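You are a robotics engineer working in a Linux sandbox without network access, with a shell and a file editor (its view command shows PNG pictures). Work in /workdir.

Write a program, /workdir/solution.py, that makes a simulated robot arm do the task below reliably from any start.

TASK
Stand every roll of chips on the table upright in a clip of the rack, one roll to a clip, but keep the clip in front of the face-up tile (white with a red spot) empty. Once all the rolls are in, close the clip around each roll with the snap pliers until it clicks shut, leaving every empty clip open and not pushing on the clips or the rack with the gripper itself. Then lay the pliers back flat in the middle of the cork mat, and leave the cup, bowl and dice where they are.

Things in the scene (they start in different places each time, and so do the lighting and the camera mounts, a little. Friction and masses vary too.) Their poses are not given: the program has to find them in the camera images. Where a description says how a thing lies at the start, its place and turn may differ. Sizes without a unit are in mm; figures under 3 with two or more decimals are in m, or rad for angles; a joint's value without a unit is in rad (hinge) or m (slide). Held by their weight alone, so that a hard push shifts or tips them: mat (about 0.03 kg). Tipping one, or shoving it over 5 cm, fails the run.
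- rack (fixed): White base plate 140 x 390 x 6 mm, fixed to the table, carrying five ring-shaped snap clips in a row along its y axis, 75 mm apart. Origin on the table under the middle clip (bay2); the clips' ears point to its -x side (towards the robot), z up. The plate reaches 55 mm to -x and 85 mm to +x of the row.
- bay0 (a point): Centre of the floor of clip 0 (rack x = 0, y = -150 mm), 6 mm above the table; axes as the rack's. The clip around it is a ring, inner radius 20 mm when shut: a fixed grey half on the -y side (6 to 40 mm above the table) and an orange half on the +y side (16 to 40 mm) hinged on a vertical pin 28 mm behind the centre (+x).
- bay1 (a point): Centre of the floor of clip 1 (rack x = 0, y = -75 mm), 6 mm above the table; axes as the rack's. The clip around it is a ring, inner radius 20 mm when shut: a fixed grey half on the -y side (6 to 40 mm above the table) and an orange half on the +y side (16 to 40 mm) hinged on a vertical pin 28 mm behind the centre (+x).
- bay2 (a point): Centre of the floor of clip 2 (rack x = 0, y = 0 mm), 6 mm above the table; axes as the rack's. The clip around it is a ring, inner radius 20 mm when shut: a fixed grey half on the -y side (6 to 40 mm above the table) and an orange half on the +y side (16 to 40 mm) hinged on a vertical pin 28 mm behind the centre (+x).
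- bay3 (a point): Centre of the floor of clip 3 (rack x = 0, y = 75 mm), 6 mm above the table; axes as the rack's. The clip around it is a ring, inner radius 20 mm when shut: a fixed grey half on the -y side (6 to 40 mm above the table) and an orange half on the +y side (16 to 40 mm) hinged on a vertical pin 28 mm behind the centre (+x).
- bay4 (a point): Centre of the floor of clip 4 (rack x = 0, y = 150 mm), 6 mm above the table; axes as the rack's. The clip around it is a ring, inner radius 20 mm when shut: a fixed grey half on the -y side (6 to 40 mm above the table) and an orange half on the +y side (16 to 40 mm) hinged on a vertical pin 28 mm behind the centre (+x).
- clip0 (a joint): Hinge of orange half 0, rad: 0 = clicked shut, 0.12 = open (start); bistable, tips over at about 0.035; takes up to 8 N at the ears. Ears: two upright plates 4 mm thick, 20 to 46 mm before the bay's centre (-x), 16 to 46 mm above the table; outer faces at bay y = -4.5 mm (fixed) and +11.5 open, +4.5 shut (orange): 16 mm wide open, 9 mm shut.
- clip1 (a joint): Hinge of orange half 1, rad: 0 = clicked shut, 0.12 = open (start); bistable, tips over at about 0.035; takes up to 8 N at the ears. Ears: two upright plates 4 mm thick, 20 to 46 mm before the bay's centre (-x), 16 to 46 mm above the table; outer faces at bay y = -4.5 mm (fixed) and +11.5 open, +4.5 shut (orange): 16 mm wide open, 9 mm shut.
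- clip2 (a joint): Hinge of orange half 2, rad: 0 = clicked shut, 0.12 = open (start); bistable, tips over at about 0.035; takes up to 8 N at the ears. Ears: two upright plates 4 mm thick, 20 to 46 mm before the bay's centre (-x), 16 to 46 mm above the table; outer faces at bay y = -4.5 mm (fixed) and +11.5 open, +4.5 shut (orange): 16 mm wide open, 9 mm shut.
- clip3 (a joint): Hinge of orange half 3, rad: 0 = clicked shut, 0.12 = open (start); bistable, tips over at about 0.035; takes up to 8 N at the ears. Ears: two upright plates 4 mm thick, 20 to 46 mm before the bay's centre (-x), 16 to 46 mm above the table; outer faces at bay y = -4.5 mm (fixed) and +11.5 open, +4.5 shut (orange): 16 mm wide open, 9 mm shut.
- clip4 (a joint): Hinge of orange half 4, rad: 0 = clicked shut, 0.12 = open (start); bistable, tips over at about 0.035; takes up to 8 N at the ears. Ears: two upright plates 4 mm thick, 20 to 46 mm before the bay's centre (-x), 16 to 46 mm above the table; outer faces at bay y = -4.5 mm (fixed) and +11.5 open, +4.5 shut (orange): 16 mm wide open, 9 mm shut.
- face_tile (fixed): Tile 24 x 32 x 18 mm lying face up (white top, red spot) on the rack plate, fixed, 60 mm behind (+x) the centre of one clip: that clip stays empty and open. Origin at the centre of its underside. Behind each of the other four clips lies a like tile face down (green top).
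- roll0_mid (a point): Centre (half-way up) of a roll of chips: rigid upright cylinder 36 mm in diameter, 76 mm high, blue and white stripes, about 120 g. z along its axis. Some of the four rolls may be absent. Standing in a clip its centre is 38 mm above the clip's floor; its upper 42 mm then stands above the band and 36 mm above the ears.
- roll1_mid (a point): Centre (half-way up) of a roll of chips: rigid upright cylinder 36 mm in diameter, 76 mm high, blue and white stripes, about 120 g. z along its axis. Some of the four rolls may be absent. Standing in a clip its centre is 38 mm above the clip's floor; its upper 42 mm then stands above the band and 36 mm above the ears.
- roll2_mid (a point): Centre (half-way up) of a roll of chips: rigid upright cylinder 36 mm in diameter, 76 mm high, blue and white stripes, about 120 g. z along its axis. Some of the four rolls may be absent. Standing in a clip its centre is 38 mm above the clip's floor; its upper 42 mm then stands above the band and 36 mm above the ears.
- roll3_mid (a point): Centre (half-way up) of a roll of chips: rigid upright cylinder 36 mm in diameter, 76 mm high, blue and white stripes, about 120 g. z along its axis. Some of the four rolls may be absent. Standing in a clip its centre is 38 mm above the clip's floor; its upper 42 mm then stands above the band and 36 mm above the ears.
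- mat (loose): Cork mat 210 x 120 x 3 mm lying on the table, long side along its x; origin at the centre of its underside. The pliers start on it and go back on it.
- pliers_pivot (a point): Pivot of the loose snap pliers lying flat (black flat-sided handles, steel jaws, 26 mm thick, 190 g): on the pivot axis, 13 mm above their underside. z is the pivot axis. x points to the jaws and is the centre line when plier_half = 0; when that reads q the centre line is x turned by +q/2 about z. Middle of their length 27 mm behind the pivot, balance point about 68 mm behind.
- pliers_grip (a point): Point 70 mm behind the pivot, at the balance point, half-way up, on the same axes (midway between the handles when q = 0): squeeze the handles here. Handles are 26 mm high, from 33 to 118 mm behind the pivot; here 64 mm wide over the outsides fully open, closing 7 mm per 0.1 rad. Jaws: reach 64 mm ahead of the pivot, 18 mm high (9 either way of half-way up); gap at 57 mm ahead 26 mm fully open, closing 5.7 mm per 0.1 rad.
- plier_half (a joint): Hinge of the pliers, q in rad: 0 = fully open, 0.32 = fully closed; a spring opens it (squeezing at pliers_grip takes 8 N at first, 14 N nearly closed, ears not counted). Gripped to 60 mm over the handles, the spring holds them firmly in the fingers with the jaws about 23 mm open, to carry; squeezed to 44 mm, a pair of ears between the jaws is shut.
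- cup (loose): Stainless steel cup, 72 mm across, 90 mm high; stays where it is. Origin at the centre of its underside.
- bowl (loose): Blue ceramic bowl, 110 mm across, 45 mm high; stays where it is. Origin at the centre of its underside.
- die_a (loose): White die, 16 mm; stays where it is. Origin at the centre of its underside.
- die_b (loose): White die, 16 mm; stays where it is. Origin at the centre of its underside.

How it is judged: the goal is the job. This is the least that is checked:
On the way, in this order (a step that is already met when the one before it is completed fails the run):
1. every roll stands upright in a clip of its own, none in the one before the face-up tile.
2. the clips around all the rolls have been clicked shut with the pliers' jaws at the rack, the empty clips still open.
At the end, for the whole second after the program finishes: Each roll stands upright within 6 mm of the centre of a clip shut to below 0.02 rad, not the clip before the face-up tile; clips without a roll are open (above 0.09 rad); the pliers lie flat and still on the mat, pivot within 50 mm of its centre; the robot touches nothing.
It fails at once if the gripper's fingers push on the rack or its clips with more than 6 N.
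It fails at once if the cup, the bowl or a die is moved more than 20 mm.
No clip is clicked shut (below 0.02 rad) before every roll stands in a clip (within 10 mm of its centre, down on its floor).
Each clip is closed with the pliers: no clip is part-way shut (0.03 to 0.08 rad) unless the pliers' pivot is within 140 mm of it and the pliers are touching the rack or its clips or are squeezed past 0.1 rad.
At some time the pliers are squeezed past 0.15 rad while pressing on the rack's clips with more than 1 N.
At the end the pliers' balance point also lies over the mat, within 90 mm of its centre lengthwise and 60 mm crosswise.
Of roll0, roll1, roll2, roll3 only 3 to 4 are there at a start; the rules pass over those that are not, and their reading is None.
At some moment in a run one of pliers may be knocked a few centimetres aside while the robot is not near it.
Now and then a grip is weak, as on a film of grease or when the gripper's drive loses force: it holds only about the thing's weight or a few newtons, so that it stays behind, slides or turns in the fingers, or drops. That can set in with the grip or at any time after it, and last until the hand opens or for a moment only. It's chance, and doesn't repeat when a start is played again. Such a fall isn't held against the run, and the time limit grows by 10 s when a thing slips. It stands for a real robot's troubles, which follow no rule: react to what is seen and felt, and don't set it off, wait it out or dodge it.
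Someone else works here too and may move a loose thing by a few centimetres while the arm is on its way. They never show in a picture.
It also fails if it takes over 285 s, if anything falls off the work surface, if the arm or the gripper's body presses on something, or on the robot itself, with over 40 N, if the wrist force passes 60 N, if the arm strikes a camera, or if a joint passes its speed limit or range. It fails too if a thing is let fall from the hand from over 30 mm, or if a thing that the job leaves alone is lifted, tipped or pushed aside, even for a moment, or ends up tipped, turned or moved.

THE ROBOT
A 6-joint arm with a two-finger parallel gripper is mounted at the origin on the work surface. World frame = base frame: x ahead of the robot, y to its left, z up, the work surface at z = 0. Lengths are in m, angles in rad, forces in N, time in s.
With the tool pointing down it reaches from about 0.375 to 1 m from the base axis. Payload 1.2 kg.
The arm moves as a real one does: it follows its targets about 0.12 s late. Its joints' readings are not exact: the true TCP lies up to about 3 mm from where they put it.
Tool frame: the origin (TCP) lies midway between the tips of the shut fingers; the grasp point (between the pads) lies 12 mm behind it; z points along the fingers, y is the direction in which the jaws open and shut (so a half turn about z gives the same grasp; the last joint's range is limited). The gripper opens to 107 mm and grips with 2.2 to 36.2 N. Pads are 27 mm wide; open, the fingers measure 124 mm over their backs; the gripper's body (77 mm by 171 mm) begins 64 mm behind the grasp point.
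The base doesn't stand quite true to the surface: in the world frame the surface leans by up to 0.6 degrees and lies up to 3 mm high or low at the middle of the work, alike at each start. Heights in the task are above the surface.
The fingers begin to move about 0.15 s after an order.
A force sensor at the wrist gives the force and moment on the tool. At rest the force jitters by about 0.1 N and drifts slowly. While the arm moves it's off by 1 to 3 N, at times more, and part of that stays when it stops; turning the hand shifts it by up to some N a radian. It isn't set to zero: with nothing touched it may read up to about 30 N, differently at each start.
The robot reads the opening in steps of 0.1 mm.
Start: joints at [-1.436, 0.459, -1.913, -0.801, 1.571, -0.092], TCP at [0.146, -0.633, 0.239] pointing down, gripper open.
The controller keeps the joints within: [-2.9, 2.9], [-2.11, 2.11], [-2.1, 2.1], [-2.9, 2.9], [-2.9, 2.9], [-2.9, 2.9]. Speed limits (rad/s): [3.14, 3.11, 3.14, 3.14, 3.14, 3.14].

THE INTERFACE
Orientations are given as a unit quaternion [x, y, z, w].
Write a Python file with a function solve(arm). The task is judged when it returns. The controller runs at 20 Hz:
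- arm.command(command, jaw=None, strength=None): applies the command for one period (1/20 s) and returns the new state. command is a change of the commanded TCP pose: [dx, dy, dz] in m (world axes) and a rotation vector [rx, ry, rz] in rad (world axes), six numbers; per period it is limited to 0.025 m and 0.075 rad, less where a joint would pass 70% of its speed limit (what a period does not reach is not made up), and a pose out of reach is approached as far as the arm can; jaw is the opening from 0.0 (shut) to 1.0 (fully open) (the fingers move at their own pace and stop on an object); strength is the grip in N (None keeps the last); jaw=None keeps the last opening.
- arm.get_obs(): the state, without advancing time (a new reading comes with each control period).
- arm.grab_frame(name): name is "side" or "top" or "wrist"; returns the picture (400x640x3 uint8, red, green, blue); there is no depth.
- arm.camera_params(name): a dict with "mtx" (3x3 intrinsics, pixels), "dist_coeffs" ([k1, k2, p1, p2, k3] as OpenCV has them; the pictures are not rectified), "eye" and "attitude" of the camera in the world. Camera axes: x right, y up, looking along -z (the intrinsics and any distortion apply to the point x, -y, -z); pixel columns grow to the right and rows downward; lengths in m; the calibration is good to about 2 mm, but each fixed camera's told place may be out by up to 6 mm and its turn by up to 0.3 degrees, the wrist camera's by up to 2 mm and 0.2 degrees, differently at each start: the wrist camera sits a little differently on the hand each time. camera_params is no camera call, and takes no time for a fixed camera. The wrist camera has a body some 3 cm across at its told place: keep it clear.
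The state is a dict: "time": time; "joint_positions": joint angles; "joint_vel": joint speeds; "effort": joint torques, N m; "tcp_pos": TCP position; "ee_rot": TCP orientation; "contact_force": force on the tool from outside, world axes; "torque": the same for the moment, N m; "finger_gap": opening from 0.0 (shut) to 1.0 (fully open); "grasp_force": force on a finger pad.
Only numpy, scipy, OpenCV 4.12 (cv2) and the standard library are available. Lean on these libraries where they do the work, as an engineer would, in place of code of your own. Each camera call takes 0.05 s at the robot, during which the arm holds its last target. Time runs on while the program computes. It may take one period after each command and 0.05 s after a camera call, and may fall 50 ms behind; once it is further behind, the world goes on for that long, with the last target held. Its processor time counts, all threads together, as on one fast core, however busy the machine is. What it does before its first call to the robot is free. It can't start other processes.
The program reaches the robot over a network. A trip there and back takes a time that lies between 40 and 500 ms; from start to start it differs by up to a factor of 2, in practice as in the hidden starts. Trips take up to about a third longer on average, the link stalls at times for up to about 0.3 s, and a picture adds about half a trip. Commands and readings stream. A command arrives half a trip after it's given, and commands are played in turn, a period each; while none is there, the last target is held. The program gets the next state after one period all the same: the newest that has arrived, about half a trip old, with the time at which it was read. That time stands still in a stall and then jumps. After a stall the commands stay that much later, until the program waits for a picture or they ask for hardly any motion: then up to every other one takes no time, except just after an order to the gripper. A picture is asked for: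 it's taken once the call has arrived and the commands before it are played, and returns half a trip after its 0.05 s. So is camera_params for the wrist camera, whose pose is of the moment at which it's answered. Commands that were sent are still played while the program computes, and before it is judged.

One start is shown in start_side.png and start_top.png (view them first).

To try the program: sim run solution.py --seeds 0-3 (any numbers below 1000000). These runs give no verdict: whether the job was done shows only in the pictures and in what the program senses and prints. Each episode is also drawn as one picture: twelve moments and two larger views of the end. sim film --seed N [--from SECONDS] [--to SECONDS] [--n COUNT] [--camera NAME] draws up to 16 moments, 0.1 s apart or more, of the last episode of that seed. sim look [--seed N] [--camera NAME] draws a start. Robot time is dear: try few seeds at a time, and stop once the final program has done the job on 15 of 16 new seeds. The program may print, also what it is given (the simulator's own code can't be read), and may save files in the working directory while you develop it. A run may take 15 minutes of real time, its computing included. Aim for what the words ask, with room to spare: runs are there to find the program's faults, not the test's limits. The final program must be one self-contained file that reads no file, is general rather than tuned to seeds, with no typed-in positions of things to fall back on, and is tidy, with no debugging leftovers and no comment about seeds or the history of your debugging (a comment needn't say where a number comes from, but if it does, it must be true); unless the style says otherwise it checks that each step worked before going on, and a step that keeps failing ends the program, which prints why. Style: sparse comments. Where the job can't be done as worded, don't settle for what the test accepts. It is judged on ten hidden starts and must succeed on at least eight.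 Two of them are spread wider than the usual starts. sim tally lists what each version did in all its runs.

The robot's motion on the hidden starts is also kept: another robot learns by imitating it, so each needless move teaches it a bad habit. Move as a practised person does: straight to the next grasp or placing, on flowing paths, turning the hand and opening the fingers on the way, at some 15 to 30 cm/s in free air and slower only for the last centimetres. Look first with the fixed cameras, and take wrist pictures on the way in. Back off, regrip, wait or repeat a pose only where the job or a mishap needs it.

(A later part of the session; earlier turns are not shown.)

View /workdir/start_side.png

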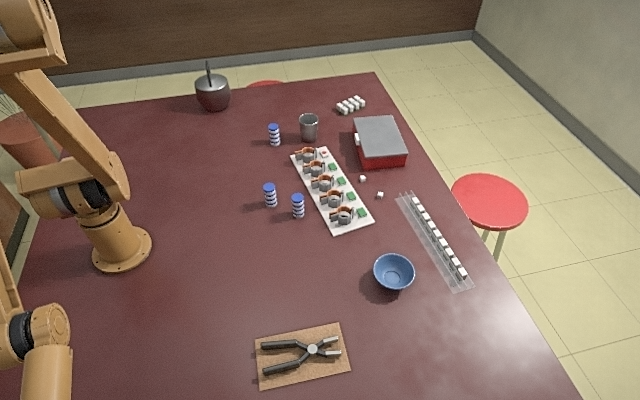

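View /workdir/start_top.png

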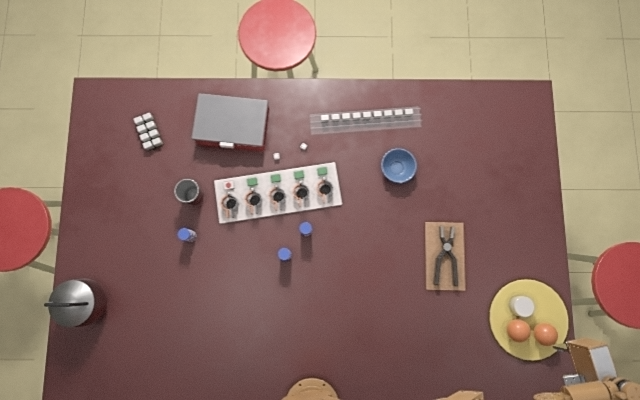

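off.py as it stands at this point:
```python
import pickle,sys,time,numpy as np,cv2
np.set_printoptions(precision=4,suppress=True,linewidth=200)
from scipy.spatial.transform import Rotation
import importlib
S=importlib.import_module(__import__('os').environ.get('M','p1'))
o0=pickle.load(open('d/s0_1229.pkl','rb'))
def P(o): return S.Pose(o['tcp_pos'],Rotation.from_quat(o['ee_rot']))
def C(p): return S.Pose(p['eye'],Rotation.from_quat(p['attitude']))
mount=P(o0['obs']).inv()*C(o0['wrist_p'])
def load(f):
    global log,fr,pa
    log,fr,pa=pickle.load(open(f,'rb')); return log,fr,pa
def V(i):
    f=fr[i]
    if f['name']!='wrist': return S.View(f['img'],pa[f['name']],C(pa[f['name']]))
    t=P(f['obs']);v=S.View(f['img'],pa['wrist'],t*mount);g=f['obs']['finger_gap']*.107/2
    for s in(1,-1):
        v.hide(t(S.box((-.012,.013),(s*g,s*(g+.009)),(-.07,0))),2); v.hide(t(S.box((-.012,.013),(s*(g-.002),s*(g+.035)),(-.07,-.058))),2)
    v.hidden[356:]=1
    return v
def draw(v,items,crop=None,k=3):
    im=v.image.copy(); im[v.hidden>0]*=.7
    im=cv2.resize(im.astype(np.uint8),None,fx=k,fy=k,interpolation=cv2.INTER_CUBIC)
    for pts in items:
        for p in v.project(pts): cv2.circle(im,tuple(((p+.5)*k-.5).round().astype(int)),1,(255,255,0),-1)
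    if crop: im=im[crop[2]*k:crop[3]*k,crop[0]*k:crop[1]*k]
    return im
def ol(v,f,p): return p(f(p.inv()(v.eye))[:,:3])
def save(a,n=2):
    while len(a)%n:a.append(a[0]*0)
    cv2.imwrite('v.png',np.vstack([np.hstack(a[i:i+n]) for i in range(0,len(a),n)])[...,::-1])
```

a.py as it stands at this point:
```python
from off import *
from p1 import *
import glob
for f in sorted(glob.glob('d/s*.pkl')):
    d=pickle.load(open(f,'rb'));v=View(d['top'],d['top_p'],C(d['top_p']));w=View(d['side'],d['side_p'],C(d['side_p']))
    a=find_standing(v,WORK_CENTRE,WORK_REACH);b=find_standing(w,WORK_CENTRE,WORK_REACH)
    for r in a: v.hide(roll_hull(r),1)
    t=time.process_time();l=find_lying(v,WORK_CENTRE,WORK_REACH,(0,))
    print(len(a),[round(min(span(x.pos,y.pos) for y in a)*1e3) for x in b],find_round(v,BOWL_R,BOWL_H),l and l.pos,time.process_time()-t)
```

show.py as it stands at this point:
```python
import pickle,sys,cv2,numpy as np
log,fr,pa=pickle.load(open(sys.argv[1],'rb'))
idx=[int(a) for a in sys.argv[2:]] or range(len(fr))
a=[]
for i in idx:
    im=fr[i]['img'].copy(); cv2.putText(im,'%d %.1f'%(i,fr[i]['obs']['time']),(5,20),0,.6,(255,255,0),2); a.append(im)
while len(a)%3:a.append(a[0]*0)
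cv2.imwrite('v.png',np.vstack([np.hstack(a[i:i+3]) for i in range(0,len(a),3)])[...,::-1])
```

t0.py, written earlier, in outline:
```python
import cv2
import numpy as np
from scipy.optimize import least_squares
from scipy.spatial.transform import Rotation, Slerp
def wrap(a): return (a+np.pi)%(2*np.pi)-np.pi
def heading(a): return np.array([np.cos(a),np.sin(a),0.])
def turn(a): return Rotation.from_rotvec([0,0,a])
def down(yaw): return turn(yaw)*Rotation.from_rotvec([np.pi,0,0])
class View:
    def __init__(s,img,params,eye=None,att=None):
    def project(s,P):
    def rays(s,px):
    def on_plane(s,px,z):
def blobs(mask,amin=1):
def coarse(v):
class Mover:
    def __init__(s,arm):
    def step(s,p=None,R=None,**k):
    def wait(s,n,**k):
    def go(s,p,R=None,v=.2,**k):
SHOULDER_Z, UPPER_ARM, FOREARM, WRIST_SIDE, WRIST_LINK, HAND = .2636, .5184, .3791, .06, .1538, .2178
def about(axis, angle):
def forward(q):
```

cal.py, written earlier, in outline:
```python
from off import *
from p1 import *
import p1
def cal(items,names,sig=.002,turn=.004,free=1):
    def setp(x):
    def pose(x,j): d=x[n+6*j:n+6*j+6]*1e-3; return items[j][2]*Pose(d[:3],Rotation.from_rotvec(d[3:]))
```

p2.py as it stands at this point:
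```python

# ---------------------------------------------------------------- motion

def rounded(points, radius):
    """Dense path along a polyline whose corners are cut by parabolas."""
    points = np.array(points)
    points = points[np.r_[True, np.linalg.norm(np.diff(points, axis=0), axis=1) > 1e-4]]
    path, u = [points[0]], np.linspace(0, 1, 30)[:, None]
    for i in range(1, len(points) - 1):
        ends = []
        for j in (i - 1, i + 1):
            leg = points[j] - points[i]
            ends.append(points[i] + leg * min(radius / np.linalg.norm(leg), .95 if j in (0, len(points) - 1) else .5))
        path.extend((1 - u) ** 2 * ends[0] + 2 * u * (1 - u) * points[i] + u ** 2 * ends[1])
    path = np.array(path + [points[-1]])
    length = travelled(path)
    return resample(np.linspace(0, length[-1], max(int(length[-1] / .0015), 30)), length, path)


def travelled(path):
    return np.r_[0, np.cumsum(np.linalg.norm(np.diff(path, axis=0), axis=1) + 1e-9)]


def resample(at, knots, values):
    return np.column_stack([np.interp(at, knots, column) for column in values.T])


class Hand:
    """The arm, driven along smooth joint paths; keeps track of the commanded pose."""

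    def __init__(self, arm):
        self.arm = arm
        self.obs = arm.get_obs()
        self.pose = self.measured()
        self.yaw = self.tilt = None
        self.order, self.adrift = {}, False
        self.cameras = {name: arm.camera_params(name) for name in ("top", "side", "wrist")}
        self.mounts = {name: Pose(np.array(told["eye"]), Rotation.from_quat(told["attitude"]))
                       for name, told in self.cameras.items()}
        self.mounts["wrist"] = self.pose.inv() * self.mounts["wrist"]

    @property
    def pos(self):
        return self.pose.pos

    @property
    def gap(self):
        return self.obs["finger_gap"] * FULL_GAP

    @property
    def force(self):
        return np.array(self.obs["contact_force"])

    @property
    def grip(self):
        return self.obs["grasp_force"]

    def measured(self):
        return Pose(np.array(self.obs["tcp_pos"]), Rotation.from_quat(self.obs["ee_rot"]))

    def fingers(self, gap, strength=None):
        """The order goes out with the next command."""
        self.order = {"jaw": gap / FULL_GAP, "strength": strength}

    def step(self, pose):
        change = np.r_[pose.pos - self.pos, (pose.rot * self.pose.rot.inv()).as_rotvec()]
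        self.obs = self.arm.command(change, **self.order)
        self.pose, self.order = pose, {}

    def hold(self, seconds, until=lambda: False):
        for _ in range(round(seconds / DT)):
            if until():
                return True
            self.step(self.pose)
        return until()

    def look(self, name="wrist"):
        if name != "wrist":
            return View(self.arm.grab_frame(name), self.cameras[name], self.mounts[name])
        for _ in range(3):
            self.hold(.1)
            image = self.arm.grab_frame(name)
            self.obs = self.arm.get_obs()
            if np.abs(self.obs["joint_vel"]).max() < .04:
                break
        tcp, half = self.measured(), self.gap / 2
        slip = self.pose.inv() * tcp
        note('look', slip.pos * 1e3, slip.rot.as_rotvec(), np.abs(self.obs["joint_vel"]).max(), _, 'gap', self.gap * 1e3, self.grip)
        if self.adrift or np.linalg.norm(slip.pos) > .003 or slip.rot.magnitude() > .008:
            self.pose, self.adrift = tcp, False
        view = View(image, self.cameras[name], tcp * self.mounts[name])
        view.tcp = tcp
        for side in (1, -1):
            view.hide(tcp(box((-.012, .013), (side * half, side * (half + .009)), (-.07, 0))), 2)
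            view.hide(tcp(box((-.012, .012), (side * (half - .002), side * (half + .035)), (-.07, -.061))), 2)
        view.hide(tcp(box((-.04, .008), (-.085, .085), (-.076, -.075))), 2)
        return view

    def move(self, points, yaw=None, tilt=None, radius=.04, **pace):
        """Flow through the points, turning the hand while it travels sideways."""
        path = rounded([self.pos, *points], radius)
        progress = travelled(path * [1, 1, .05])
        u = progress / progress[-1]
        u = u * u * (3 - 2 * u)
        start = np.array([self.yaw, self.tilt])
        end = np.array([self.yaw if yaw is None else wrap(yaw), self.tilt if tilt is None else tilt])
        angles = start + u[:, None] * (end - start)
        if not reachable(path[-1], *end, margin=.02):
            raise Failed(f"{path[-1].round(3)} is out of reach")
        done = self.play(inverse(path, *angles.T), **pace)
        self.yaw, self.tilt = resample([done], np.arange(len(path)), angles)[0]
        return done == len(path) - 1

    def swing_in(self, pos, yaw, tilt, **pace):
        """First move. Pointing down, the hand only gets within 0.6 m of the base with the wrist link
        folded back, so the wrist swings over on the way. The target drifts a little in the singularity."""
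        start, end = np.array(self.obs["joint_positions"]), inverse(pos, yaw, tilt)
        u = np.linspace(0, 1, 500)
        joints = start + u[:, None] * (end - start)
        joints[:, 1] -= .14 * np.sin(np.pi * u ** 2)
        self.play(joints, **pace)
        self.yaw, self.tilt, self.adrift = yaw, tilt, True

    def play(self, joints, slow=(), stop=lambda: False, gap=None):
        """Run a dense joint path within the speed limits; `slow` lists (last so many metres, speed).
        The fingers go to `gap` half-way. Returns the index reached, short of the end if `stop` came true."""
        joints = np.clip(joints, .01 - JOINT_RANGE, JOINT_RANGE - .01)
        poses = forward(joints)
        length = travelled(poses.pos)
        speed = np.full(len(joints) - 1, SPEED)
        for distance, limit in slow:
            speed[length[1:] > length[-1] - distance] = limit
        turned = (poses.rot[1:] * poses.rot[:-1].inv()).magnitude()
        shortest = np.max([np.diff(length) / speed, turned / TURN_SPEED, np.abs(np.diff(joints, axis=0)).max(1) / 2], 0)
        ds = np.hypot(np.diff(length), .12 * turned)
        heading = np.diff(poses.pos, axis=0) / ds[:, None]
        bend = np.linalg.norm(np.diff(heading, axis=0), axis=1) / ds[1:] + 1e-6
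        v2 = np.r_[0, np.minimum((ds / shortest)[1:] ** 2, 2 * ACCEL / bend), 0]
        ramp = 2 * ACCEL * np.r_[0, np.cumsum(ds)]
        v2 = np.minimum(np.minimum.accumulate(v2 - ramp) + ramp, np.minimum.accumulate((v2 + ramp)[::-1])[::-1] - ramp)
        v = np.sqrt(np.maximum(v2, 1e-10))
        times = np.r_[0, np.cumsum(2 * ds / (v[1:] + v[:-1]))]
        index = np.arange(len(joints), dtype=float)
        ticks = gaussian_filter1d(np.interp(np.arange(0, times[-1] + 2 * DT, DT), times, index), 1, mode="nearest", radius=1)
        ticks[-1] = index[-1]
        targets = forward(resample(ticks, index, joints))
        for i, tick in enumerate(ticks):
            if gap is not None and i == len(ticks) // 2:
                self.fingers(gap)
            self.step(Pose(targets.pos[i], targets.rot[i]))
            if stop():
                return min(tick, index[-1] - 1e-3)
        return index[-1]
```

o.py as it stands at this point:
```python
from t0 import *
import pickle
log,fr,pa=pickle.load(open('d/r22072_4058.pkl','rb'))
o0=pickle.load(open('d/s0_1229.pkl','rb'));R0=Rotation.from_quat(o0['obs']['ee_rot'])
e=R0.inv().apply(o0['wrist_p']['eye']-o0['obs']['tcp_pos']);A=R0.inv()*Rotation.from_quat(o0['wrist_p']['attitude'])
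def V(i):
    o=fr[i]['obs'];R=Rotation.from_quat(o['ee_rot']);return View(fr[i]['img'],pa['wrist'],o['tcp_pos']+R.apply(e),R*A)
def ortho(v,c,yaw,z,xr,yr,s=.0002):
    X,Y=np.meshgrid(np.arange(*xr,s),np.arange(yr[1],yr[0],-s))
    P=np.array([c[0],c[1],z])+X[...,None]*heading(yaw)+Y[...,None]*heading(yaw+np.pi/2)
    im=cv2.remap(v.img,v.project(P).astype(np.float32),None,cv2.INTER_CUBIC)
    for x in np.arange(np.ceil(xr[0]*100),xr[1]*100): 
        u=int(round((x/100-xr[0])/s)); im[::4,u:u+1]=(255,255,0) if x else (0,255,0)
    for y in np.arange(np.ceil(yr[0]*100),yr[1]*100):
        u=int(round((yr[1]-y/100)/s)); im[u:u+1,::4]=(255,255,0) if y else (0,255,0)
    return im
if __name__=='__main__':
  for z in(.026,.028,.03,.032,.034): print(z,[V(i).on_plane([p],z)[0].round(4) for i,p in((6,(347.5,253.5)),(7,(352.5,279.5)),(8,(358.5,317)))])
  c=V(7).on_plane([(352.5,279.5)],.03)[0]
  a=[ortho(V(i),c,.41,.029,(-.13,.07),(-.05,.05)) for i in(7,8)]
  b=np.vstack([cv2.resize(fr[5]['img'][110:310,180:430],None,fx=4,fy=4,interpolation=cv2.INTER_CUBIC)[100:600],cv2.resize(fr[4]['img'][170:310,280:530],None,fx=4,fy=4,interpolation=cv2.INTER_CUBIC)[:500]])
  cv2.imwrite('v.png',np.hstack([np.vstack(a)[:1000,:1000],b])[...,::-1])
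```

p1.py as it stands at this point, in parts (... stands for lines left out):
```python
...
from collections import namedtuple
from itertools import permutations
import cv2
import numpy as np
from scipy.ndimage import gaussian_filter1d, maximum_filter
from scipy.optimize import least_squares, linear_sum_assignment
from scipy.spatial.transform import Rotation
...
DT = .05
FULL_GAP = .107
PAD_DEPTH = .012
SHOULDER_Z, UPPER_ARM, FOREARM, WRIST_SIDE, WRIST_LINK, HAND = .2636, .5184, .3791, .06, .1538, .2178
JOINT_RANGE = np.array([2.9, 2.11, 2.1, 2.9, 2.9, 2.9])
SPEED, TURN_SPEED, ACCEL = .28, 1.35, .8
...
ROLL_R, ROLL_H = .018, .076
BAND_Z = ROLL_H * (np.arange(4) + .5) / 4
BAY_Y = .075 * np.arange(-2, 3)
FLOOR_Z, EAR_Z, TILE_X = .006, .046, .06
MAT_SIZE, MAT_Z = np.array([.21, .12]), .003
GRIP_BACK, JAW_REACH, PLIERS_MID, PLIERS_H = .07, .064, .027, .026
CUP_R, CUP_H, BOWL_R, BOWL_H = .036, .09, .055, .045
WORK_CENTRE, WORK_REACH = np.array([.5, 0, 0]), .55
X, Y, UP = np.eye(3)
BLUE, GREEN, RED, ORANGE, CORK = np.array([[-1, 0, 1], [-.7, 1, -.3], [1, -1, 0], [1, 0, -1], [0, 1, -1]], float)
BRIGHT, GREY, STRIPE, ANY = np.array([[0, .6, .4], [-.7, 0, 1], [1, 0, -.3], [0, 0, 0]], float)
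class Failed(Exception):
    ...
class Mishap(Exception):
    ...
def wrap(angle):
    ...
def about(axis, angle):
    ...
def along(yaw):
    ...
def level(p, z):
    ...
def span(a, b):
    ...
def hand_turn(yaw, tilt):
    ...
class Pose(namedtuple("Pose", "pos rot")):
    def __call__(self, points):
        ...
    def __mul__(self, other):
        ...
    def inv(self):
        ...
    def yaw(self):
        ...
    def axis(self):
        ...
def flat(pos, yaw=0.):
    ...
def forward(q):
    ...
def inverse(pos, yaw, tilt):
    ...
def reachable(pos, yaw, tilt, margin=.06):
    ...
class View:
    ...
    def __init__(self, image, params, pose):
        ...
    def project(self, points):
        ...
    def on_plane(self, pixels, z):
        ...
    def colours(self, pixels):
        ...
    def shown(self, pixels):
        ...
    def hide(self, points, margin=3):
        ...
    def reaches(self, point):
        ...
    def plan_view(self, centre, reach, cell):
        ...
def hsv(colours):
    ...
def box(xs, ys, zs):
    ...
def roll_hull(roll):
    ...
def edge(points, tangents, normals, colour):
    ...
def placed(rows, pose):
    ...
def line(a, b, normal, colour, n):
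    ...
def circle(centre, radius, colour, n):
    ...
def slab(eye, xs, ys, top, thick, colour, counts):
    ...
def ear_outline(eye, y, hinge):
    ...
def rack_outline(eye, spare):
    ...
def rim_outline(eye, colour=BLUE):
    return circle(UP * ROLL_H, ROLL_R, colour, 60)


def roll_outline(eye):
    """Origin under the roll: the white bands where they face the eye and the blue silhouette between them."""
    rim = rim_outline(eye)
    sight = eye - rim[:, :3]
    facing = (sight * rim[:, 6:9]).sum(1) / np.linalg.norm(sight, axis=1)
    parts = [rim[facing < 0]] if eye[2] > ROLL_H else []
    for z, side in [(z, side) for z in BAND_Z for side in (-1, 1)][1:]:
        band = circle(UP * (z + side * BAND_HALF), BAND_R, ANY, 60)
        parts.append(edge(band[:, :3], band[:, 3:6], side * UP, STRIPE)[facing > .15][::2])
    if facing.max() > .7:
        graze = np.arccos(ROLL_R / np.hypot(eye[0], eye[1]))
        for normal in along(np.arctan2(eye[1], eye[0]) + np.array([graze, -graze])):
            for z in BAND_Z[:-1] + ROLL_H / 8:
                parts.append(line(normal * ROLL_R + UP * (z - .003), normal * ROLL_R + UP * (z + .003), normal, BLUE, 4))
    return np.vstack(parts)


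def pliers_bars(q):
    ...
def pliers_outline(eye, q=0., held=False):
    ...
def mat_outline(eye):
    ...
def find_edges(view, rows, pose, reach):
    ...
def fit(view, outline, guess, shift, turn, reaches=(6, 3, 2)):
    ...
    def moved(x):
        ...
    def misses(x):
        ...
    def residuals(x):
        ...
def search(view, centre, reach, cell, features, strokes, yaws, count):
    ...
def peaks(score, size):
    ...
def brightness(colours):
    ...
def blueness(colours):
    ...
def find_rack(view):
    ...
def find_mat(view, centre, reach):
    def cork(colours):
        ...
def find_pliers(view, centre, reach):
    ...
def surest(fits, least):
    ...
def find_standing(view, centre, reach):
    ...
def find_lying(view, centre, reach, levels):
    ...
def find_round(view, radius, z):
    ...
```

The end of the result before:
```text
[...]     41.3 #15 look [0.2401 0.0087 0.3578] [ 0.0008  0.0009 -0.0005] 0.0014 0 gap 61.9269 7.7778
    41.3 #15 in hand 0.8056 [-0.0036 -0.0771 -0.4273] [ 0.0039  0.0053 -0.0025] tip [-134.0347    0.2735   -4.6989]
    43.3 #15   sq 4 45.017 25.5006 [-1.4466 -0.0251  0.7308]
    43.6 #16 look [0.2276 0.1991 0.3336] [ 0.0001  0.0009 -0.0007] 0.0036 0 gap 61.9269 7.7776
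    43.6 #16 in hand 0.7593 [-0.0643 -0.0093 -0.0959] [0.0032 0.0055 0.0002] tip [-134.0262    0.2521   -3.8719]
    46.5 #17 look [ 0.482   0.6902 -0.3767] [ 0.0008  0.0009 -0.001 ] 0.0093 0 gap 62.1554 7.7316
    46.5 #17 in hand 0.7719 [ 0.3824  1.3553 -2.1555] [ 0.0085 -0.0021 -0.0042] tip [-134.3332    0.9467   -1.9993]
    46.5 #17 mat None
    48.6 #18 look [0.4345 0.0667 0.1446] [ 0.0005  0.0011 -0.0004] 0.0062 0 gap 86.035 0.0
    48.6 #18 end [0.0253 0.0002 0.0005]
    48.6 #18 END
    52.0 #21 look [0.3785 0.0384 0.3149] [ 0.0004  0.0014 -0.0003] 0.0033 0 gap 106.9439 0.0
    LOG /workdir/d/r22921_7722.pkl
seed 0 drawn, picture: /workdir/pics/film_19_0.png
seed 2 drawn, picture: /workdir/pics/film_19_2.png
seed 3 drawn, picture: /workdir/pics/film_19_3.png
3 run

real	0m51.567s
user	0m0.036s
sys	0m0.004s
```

```bash
cd /workdir; cat > a.py <<'E'
from off import *
from p1 import *
for f in('d/r22893_7719.pkl','d/r22917_7717.pkl','d/r22921_7722.pkl'):
  log,fr,pa=load(f);print(f)
  Q=np.array([l[3]['joint_positions'] for l in log[:110]]);V_=np.array([l[3]['joint_vel'] for l in log[:110]]);i=np.abs(Q[:,4]).argmin()
  for k in range(i-8,i+12,1 if '93_' in f else 2): print(round(log[k][3]['time'],2),Q[k],V_[k])
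E
python3 a.py; python3 show.py d/r22921_7722.pkl 10 12 16 17 18 21
```

View /workdir/v.png

```text
d/r22893_7719.pkl
2.98 [-0.9917  0.5409 -1.7517  0.5065  0.2672 -0.368 ] [ 0.2667  0.0133  0.0933  0.7764 -0.7839 -0.173 ]
3.02 [-0.9784  0.5416 -1.747   0.5451  0.2282 -0.3766] [ 0.2664  0.0117  0.0934  0.7719 -0.7844 -0.1732]
3.08 [-0.965   0.5422 -1.7424  0.5835  0.1891 -0.3854] [ 0.2658  0.0115  0.0898  0.7626 -0.781  -0.1815]
3.12 [-0.9517  0.5428 -1.7381  0.6213  0.1501 -0.3947] [ 0.2661  0.008   0.0863  0.749  -0.7804 -0.194 ]
3.17 [-0.9384  0.5431 -1.7342  0.6576  0.1112 -0.4053] [ 0.2647  0.0022  0.0657  0.6857 -0.7746 -0.2597]
3.23 [-0.9257  0.5423 -1.736   0.6717  0.075  -0.4345] [ 0.239  -0.0582 -0.1907 -0.2553 -0.685  -0.8966]
3.27 [-0.9149  0.5384 -1.7465  0.662   0.0455 -0.4648] [ 0.1869 -0.0654 -0.1082  0.2181 -0.4901 -0.2   ]
3.33 [-0.9062  0.5381 -1.7424  0.7001  0.0203 -0.4591] [ 0.1757  0.0545  0.2556  1.2161 -0.5413  0.3822]
3.38 [-0.8965  0.5431 -1.7261  0.7642 -0.0094 -0.4412] [ 0.215   0.1291  0.33    1.1995 -0.6483  0.2724]
3.42 [-0.8848  0.5495 -1.7125  0.8176 -0.0433 -0.4325] [ 0.2516  0.1143  0.2104  0.9692 -0.7008  0.082 ]
3.48 [-0.8716  0.5542 -1.7044  0.8634 -0.079  -0.4313] [ 0.2728  0.0757  0.1244  0.8705 -0.7258 -0.0044]
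3.52 [-0.8577  0.5571 -1.6991  0.9055 -0.1156 -0.4343] [ 0.2794  0.0446  0.0943  0.8165 -0.7427 -0.0962]
3.58 [-0.8436  0.5589 -1.6946  0.9455 -0.1529 -0.4398] [ 0.284   0.0309  0.0871  0.7909 -0.7504 -0.1218]
3.62 [-0.8294  0.5604 -1.6903  0.9847 -0.1904 -0.4463] [ 0.2838  0.0297  0.0835  0.7772 -0.7524 -0.136 ]
3.67 [-0.8152  0.562  -1.6862  1.0234 -0.228  -0.4532] [ 0.2852  0.0329  0.0807  0.7712 -0.7516 -0.141 ]
3.73 [-0.801   0.5638 -1.6823  1.0619 -0.2656 -0.4602] [ 0.2816  0.0379  0.0772  0.7701 -0.7526 -0.1428]
3.77 [-0.7869  0.5658 -1.6785  1.1003 -0.3031 -0.4673] [ 0.283   0.0446  0.0737  0.7695 -0.753  -0.1419]
3.83 [-0.7728  0.5681 -1.6748  1.1386 -0.3407 -0.4744] [ 0.2822  0.0479  0.0721  0.766  -0.7504 -0.1418]
3.87 [-0.761   0.5702 -1.6718  1.1704 -0.372  -0.4803] [ 0.282   0.0506  0.0711  0.7664 -0.7526 -0.1403]
3.92 [-0.7446  0.5733 -1.6676  1.215  -0.4157 -0.4885] [ 0.2825  0.057   0.0688  0.7614 -0.7508 -0.1422]
d/r22917_7717.pkl
2.98 [-0.9569  0.5063 -1.8415  0.4146  0.3087 -0.1983] [ 0.3048  0.0011  0.0436  0.7699 -0.8072 -0.0742]
3.08 [-0.9264  0.5063 -1.8372  0.4912  0.2282 -0.2057] [ 0.305  -0.0008  0.0418  0.7638 -0.8042 -0.0779]
3.18 [-0.8959  0.5059 -1.8334  0.5662  0.148  -0.2142] [ 0.3045 -0.0069  0.032   0.7331 -0.8041 -0.1008]
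3.28 [-0.8655  0.5032 -1.8347  0.6223  0.0679 -0.2384] [ 0.3019 -0.0586 -0.0826  0.341  -0.7984 -0.3   ]
3.38 [-0.8368  0.5017 -1.8281  0.7083 -0.0069 -0.2337] [ 0.2837  0.0238  0.1437  0.9789 -0.762   0.1139]
3.48 [-0.8075  0.504  -1.8178  0.7957 -0.0844 -0.2293] [ 0.3002  0.0166  0.0628  0.8217 -0.785  -0.0013]
3.58 [-0.7771  0.5049 -1.8126  0.8751 -0.163  -0.2322] [ 0.3053  0.0074  0.0457  0.7776 -0.7921 -0.0517]
3.68 [-0.7465  0.5056 -1.8082  0.9521 -0.242  -0.2378] [ 0.3067  0.0104  0.0425  0.7665 -0.7911 -0.0592]
3.78 [-0.7159  0.5071 -1.804   1.0286 -0.3209 -0.2439] [ 0.3039  0.0197  0.0421  0.7657 -0.7917 -0.0606]
3.88 [-0.6854  0.5095 -1.7998  1.1048 -0.3997 -0.25  ] [ 0.3039  0.029   0.0416  0.7635 -0.7876 -0.0606]
d/r22921_7722.pkl
2.98 [-0.7261  0.5001 -1.8596  0.4097  0.3018  0.1292] [ 0.4476 -0.0029  0.032   0.7542 -0.7994  0.1325]
3.08 [-0.6816  0.4992 -1.8566  0.4847  0.2221  0.1424] [ 0.4443 -0.0125  0.0298  0.7447 -0.7966  0.126 ]
3.17 [-0.6372  0.4978 -1.854   0.558   0.1428  0.1543] [ 0.4417 -0.0175  0.0192  0.7126 -0.7934  0.1009]
3.27 [-0.5931  0.4951 -1.8537  0.6224  0.0636  0.1609] [ 0.4403 -0.0243  0.0303  0.8061 -0.795   0.2617]
3.38 [-0.5495  0.4962 -1.8423  0.722  -0.014   0.1927] [ 0.4335  0.0104  0.0766  0.7835 -0.7853  0.1894]
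3.48 [-0.5065  0.4964 -1.8391  0.7943 -0.0908  0.2064] [ 0.4267 -0.      0.0149  0.6994 -0.7573  0.1151]
3.58 [-0.4647  0.4963 -1.8372  0.8631 -0.1651  0.2177] [ 0.4095 -0.0026  0.0243  0.6758 -0.7326  0.1115]
3.67 [-0.4245  0.4962 -1.8346  0.9301 -0.2367  0.2293] [ 0.3929 -0.0006  0.0261  0.6603 -0.7046  0.1149]
3.77 [-0.3858  0.4962 -1.832   0.9954 -0.3058  0.2409] [ 0.3802 -0.0007  0.0266  0.643  -0.6804  0.1134]
3.88 [-0.3484  0.4964 -1.8293  1.0588 -0.3726  0.2524] [ 0.3693  0.0089  0.0268  0.6261 -0.6589  0.1136]
```

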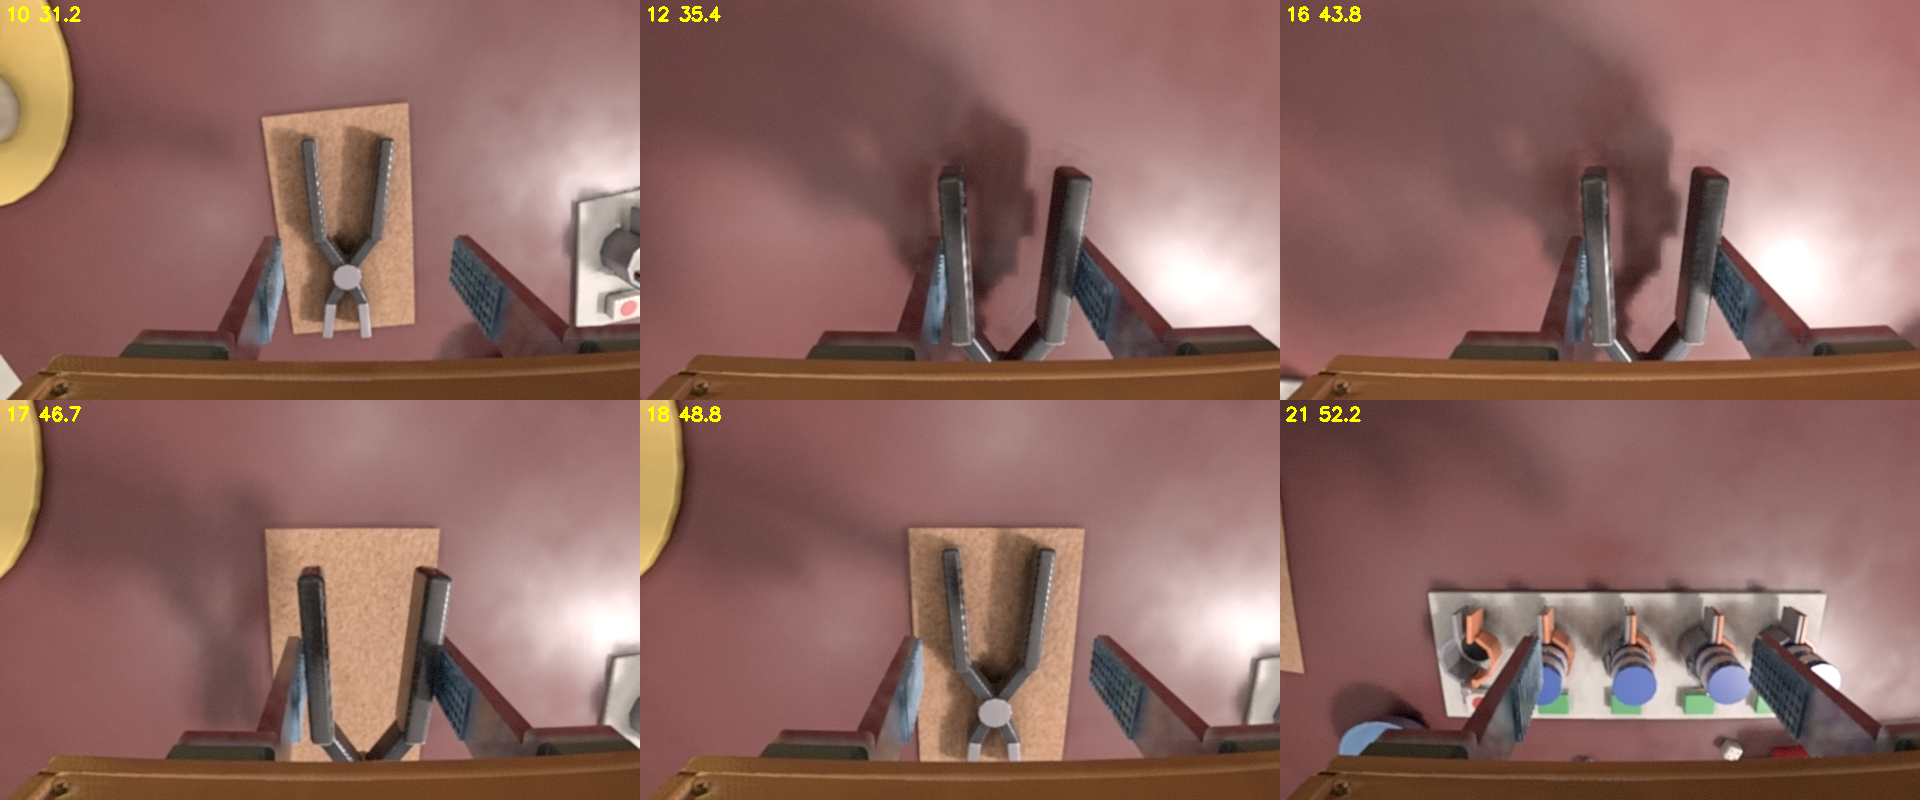

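```bash
cd /workdir; python3 - <<'E'
s=open('p2.py').read()
s=s.replace('''        joints[:, 1] -= .14 * np.sin(np.pi * u ** 2)
''','''        hurry = .6 * np.sin(2 * np.pi * u) / (2 * np.pi)
        joints[:, 3] += hurry * (end - start)[3]
        joints[:, 4] -= hurry * (end - start)[4]
        joints[:, 1] -= .1 * np.sin(np.pi * u ** 2)
''')
s=s.replace('''        ticks = gaussian_filter1d(np.interp(np.arange(0, times[-1] + 2 * DT, DT), times, index), 1, mode="nearest", radius=1)
''','''        clock = np.arange(0, times[-1] + 2 * DT, DT)
        if joints[0, 4] > 0:  # no command may fall on the wrist's singularity
            clock += (np.interp(0, -joints[:, 4], times) + DT / 2) % DT
        ticks = gaussian_filter1d(np.interp(clock, times, index), 1, mode="nearest", radius=1)
''')
open('p2.py','w').write(s)
E
cat > fl.py <<'E'
def note(*a): pass
def solve(arm):
    np.set_printoptions(precision=4,suppress=True)
    h=Hand(arm); rng=np.random.default_rng(int(abs(h.force[0])*1e4)); snap=SNAP
    if snap: h.pose=Pose(h.pos,hand_turn(wrap(h.pose.yaw+np.pi),0))
    p=np.array([rng.uniform(.4,.52),rng.uniform(-.15,.3),.125]); h.swing_in(p,rng.uniform(-.5,.5),0); h.hold(.4)
    d=h.pose.inv()*h.measured(); print(snap,p,d.pos*1e3,d.rot.as_rotvec(),h.obs['time'])
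E
cat p1.py p2.py > t0.py; python3 - <<'E'
from t0 import *
np.set_printoptions(precision=3,suppress=True,linewidth=200)
class H(Hand):
    def __init__(s): s.obs={'joint_positions':[-1.436, 0.459, -1.913, -0.801, 1.571, -0.092]};s.L=[]
    def step(s,p): s.L.append(p)
for p,y in(([.43,-.05,.125],.1),([.4,.3,.125],-.5),([.55,-.2,.125],1.)):
    h=H();h.swing_in(np.array(p),y,0);P=np.array([l.pos for l in h.L]);B=np.array([l(box((-.04,.1),(-.086,.086),(-.076,-.17)))[:,2].min() for l in h.L])
    print(len(P),P[::7,2],B[::7],np.linalg.norm(np.diff(P,axis=0),axis=1)[::7]*20,sep='\n')
E
(cat t0.py fl.py; echo SNAP=0) > t.py; sim run t.py --seeds 20-22 | grep -v -e peaks -e drawn; (cat t0.py fl.py; echo SNAP=1) > t.py; sim run t.py --seeds 20-22 | grep -v -e peaks -e drawn
```

```bash
cd /workdir; sed -i 's/band = circle(UP \* (z + side \* BAND_HALF)/band = circle(UP * (z + BDZ + side * BAND_HALF)/; s/circle(UP \* ROLL_H, ROLL_R, colour, 60)/circle(UP * ROLL_H, RIM_R, colour, 60)/' p1.py; echo "BDZ,RIM_R=0.,.018" >> p1.py
cat > a.py <<'E'
from cal import *
import cal as CC
R=[];K=[];PL=[];PH=[]
for f,sp,rk,held,ph in (('d/r22917_7717.pkl',3,flat([.597,.143,0],.118),(3,5,7,9),(12,13,17)),('d/r22893_7719.pkl',1,flat([.627,.13,-.001],.39),(3,5),()),('d/r22921_7722.pkl',0,flat([.6285,.009,-.001],-.136),(3,5,7,9),(12,13,17))):
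  log,fr,pa=load(f)
  for i in held:
    # grasp pose from the log
    L=log[fr[i-1]['i']:fr[i]['i']];o=[l[3] for l in L if l[3]['grasp_force']>5][0];tg=P(o)
    zt=rk.pos[2]-(tg.pos-rk.pos)[:2]@np.array([0,-.007])
    r0=min(find_standing(V(i-1),level(tg.pos,zt),.05),key=lambda r:span(r.pos,tg.pos))
    v=V(i);g=P(fr[i]['obs'])*tg.inv()*r0
    r,s=fit(v,roll_outline,g,(.002,.002,.0002),.001,(4,2,2));R.append((v,roll_outline,r,.0005));print('roll',s,(r.pos-g.pos)*1e3,g.axis)
    v=V(i);v.hide(roll_hull(r))
    for q in find_standing(V(i),rk.pos+UP*.006,.2): v.hide(roll_hull(q))
    fo=lambda e,sp=sp:rack_outline(e,sp);k,s=fit(v,fo,rk,.003,.003,(6,3,2));K.append((v,fo,k,.005))
  if ph:
    v=V(10);tg=P([l[3] for l in log[fr[11]['i']:] if l[3]['grasp_force']>5][0]);m=find_mat(v,level(tg.pos,-.002),.1);p=find_pliers(v,level(tg.pos,0),.1)
    p=fit(v,pliers_outline,flat(level(p.pos,m.pos[2]+.003),p.yaw),(.003,.003,1e-5),(.002,.002,.02))[0];PL.append((v,pliers_outline,p,.00001));print('tcp in pliers',p.inv()(tg.pos))
    for i in ph:
        g=P(fr[i]['obs'])*tg.inv()*p;v=V(i);fo=lambda e:pliers_outline(e,.05,True);r,s=fit(v,fo,g,(.003,.002,1e-4),(.001,.001,.02),(8,4,2));print('inhand',s,(g.inv()*r).pos*1e3,(g.inv()*r).rot.as_rotvec());PH.append((v,fo,r,.0003))
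r=cal(R,['BAND_HALF','BAND_R','BDZ','RIM_R'],turn=.0007);print(np.array([(a.pos-b[2].pos)*1e3 for a,b in zip(r,R)]))
ims=[draw(R[j][0],[ol(R[j][0],roll_outline,r[j])],(300,450,170,330),3) for j in (0,4,6,8)];save(ims,4)
cal(K,['GX','GY','GZ','SZ','GREEN_T','SPOT_R','PLATE_T'])
log,fr,pa=load('d/r22072_4058.pkl')
for i in (6,7):
    v=V(i);c=np.array([.52,-.24,0]);m=find_mat(v,c,.1);p=find_pliers(v,c,.1);p=fit(v,pliers_outline,flat(level(p.pos,m.pos[2]+.003),p.yaw),(.003,.003,1e-5),(.002,.002,.02))[0];PL.append((v,pliers_outline,p,.00001))
cal(PL,'HB,HYB,HF,HYF,HW,JB,JYB,JYF,JW,PIVOT_Z,PIVOT_R'.split(','),turn=.001)
cal(PH,'HT,HYB,HF,HYF,HW'.split(','),turn=.001)
E
python3 a.py
```

View /workdir/v.png

```text
108
[0.238 0.213 0.184 0.194 0.229 0.262 0.282 0.289 0.283 0.264 0.232 0.19  0.15  0.122 0.117 0.125]
[0.313 0.268 0.19  0.15  0.153 0.172 0.177 0.174 0.165 0.148 0.127 0.109 0.104 0.121 0.167 0.2  ]
[0.029 0.268 0.278 0.177 0.113 0.18  0.252 0.28  0.28  0.28  0.28  0.28  0.28  0.28  0.246 0.014]
130
[0.238 0.215 0.187 0.192 0.225 0.258 0.281 0.292 0.295 0.291 0.28  0.262 0.236 0.205 0.172 0.143 0.123 0.118 0.125]
[0.313 0.271 0.197 0.144 0.134 0.144 0.156 0.163 0.164 0.163 0.156 0.144 0.13  0.117 0.109 0.111 0.13  0.169 0.2  ]
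[0.032 0.273 0.281 0.211 0.118 0.186 0.272 0.28  0.28  0.28  0.28  0.28  0.28  0.28  0.28  0.28  0.28  0.263 0.023]
110
[0.237 0.209 0.186 0.203 0.238 0.271 0.292 0.302 0.302 0.29  0.263 0.222 0.176 0.138 0.12  0.124]
[0.313 0.261 0.19  0.154 0.149 0.156 0.164 0.17  0.173 0.17  0.162 0.15  0.141 0.146 0.169 0.199]
[0.032 0.262 0.213 0.136 0.126 0.202 0.272 0.28  0.28  0.28  0.28  0.28  0.28  0.28  0.275 0.047]
seed 20: ran (8.22 s)
  printed:
    0 [0.4795 0.2525 0.125 ] [-0.2627 -0.206  -0.401 ] [-0.0004 -0.0001  0.0003] 6.8417
seed 21: ran (7.37 s)
  printed:
    0 [ 0.5119 -0.0593  0.125 ] [-0.185  -0.3433 -0.4749] [ 0.0002 -0.0005  0.0004] 5.9583
seed 22: ran (7.15 s)
  printed:
    0 [ 0.4976 -0.1377  0.125 ] [-0.3648 -0.6789 -0.4793] [ 0.0009 -0.0016  0.0008] 5.7833
3 run
seed 20: ran (8.22 s)
  printed:
    1 [0.4795 0.2525 0.125 ] [-0.2622 -0.2061 -0.4002] [-0.0004 -0.0007  0.0003] 6.8417
seed 21: ran (7.37 s)
  printed:
    1 [ 0.5119 -0.0593  0.125 ] [-0.1848 -0.3432 -0.4734] [ 0.0003 -0.0011  0.0004] 5.9583
seed 22: ran (7.15 s)
  printed:
    1 [ 0.4976 -0.1377  0.125 ] [-0.3656 -0.6809 -0.4791] [ 0.001  -0.0023  0.0008] 5.7833
3 run
```

```text
roll 0.9512195121951219 [-0.0551  0.0686 -0.118 ] [-0.0003 -0.0001  1.    ]
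roll 0.9390243902439024 [ 0.4331  0.2808 -0.124 ] [-0.0003  0.      1.    ]
roll 0.9382716049382716 [ 0.3333  0.3529 -0.2507] [-0.0005 -0.0001  1.    ]
roll 0.9285714285714286 [ 0.1615  0.5327 -0.1602] [-0.0008 -0.0004  1.    ]
tcp in pliers [-0.0683  0.0005  0.0027]
inhand 0.6693548387096774 [ 0.7505 -0.2051 -0.1426] [-0.0004 -0.0006 -0.0041]
inhand 0.5161290322580645 [ 0.9786  0.5334 -0.0522] [-0.      0.0002 -0.0114]
inhand 0.504 [ 1.062   0.6128 -0.1753] [-0.0005 -0.0008  0.0036]
roll 0.9036144578313253 [-0.1375 -0.3779  0.058 ] [-0.     -0.0005  1.    ]
roll 0.8395061728395061 [0.194  0.8434 0.1356] [-0.0001 -0.0001  1.    ]
roll 0.7926829268292683 [-0.0473 -0.1153  0.133 ] [-0.0001  0.0001  1.    ]
roll 0.8023255813953488 [-1.092   0.2902  0.2589] [0.0013 0.0002 1.    ]
roll 0.8765432098765432 [0.2458 0.4173 0.1744] [-0.0007  0.0003  1.    ]
roll 0.8292682926829268 [0.132  0.3051 0.1826] [-0.0006  0.0002  1.    ]
tcp in pliers [-0.0691  0.0009  0.0036]
inhand 0.5737704918032787 [-0.1923 -0.3285 -0.1277] [-0.     -0.0007 -0.0013]
inhand 0.6311475409836066 [-0.2371 -0.3784 -0.0983] [ 0.0002 -0.0008  0.008 ]
inhand 0.5528455284552846 [ 0.0459  0.2013 -0.2013] [-0.0006 -0.0016  0.0003]
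{'BAND_HALF': 5.01, 'BAND_R': 17.58, 'BDZ': -5.2, 'RIM_R': 17.17} 0.22242530312832404
[ 0.6188 -0.0007  0.069 ] -0.0004796450357176961 [-0.001  -0.0004  1.    ]
[0.6064 0.0701 0.07  ] -0.00014920005864881228 [-0.0011 -0.0001  1.    ]
[0.5978 0.1456 0.0702] 0.000710380393720033 [-0.0014 -0.0005  1.    ]
[0.5801 0.2946 0.0722] 0.0005979418803859088 [-0.0014 -0.0006  1.    ]
[0.6352 0.1346 0.0679] -0.0006072878023681887 [-0.0004 -0.0009  1.    ]
[0.5707 0.2705 0.0711] 0.0001566841263722482 [-0.0005 -0.0003  1.    ]
[0.6407 0.0822 0.0713] 0.0005108600187518542 [-0.0005  0.0001  1.    ]
[0.6483 0.1588 0.071 ] 0.0005186531389587103 [0.0013 0.0001 1.    ]
[0.6299 0.01   0.0704] -0.00045378029362871025 [-0.0009  0.0004  1.    ]
[ 0.6193 -0.064   0.0701] 0.000350778063401353 [-0.0011  0.0001  1.    ]
[[ 1.0788  0.5021 -0.3008]
 [ 1.1764  0.5713 -0.4193]
 [ 1.3191  0.6792 -0.8528]
 [ 1.1436  0.5029 -0.3291]
 [ 0.807   0.6584  0.0298]
 [ 0.8183  0.4999  0.181 ]
 [ 1.0147  0.067   0.0614]
 [ 1.0353  0.2504  0.5507]
 [ 1.0338  0.0858  0.1138]
 [ 0.865   0.0685  0.4598]]
{'GX': 11.02, 'GY': 15.27, 'GZ': 17.79, 'SZ': 18.98, 'GREEN_T': 4.05, 'SPOT_R': 8.28, 'PLATE_T': 3.37} 0.1475123532466632
[0.5966 0.1427 0.0001] 0.11724239049175045 [-0.0018 -0.0052  1.    ]
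[0.597  0.143  0.0001] 0.11747620137763695 [-0.0021 -0.0067  1.    ]
[0.5974 0.1431 0.0002] 0.11828632073689292 [-0.0021 -0.0062  1.    ]
[0.5983 0.1436 0.0004] 0.11913961431626406 [ 0.0001 -0.0084  1.    ]
[ 0.6273  0.1295 -0.0009] 0.3896093883619031 [-0.0001 -0.0087  1.    ]
[ 0.628  0.13  -0.001] 0.389354887748789 [ 0.0013 -0.0111  0.9999]
[ 0.6286  0.0082 -0.0008] -0.13600646830697807 [-0.0018 -0.0069  1.    ]
[ 0.6287  0.0087 -0.0012] -0.13530062620240169 [ 0.0006 -0.0071  1.    ]
[ 0.6282  0.0084 -0.0007] -0.1362050875101768 [ 0.0013 -0.005   1.    ]
[ 0.6278  0.0082 -0.0005] -0.13639693839714054 [ 0.0014 -0.0055  1.    ]
{'HB': 115.79, 'HYB': 29.92, 'HF': 32.89, 'HYF': 23.02, 'HW': 9.14, 'JB': 27.51, 'JYB': 14.22, 'JYF': 17.95, 'JW': 9.18, 'PIVOT_Z': 23.4, 'PIVOT_R': 12.02} 0.17958234185670974
[ 0.5282 -0.2367  0.0014] 0.5032666072683387 [-0.0016 -0.      1.    ]
[ 0.5307 -0.3931  0.0005] -0.33148457959867417 [-0.0005  0.0004  1.    ]
[ 0.5286 -0.2367  0.0024] 0.5007282601210243 [-0.0007 -0.0002  1.    ]
[ 0.5285 -0.2365  0.0017] 0.5013905494843443 [-0.0016 -0.0004  1.    ]
{'HT': 28.62, 'HYB': 30.09, 'HF': 34.38, 'HYF': 23.71, 'HW': 8.58} 0.37083837687460797
[ 0.4877 -0.0169  0.0226] 0.1198846168471395 [-0.0002  0.0006  1.    ]
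[ 0.5186 -0.0174  0.0213] 0.1199126983800049 [-0.001   0.0007  1.    ]
[ 0.5325 -0.2376  0.0797] 0.42303051885156057 [ 0.0032 -0.0114  0.9999]
[ 0.4905 -0.0448  0.0227] -0.13683809366896102 [-0.0019 -0.0002  1.    ]
[ 0.52  -0.053  0.022] -0.13456137312390087 [-0.0016 -0.0004  1.    ]
[ 0.5232 -0.3878  0.0735] -0.25258162486809715 [-0.0074 -0.019   0.9998]
```

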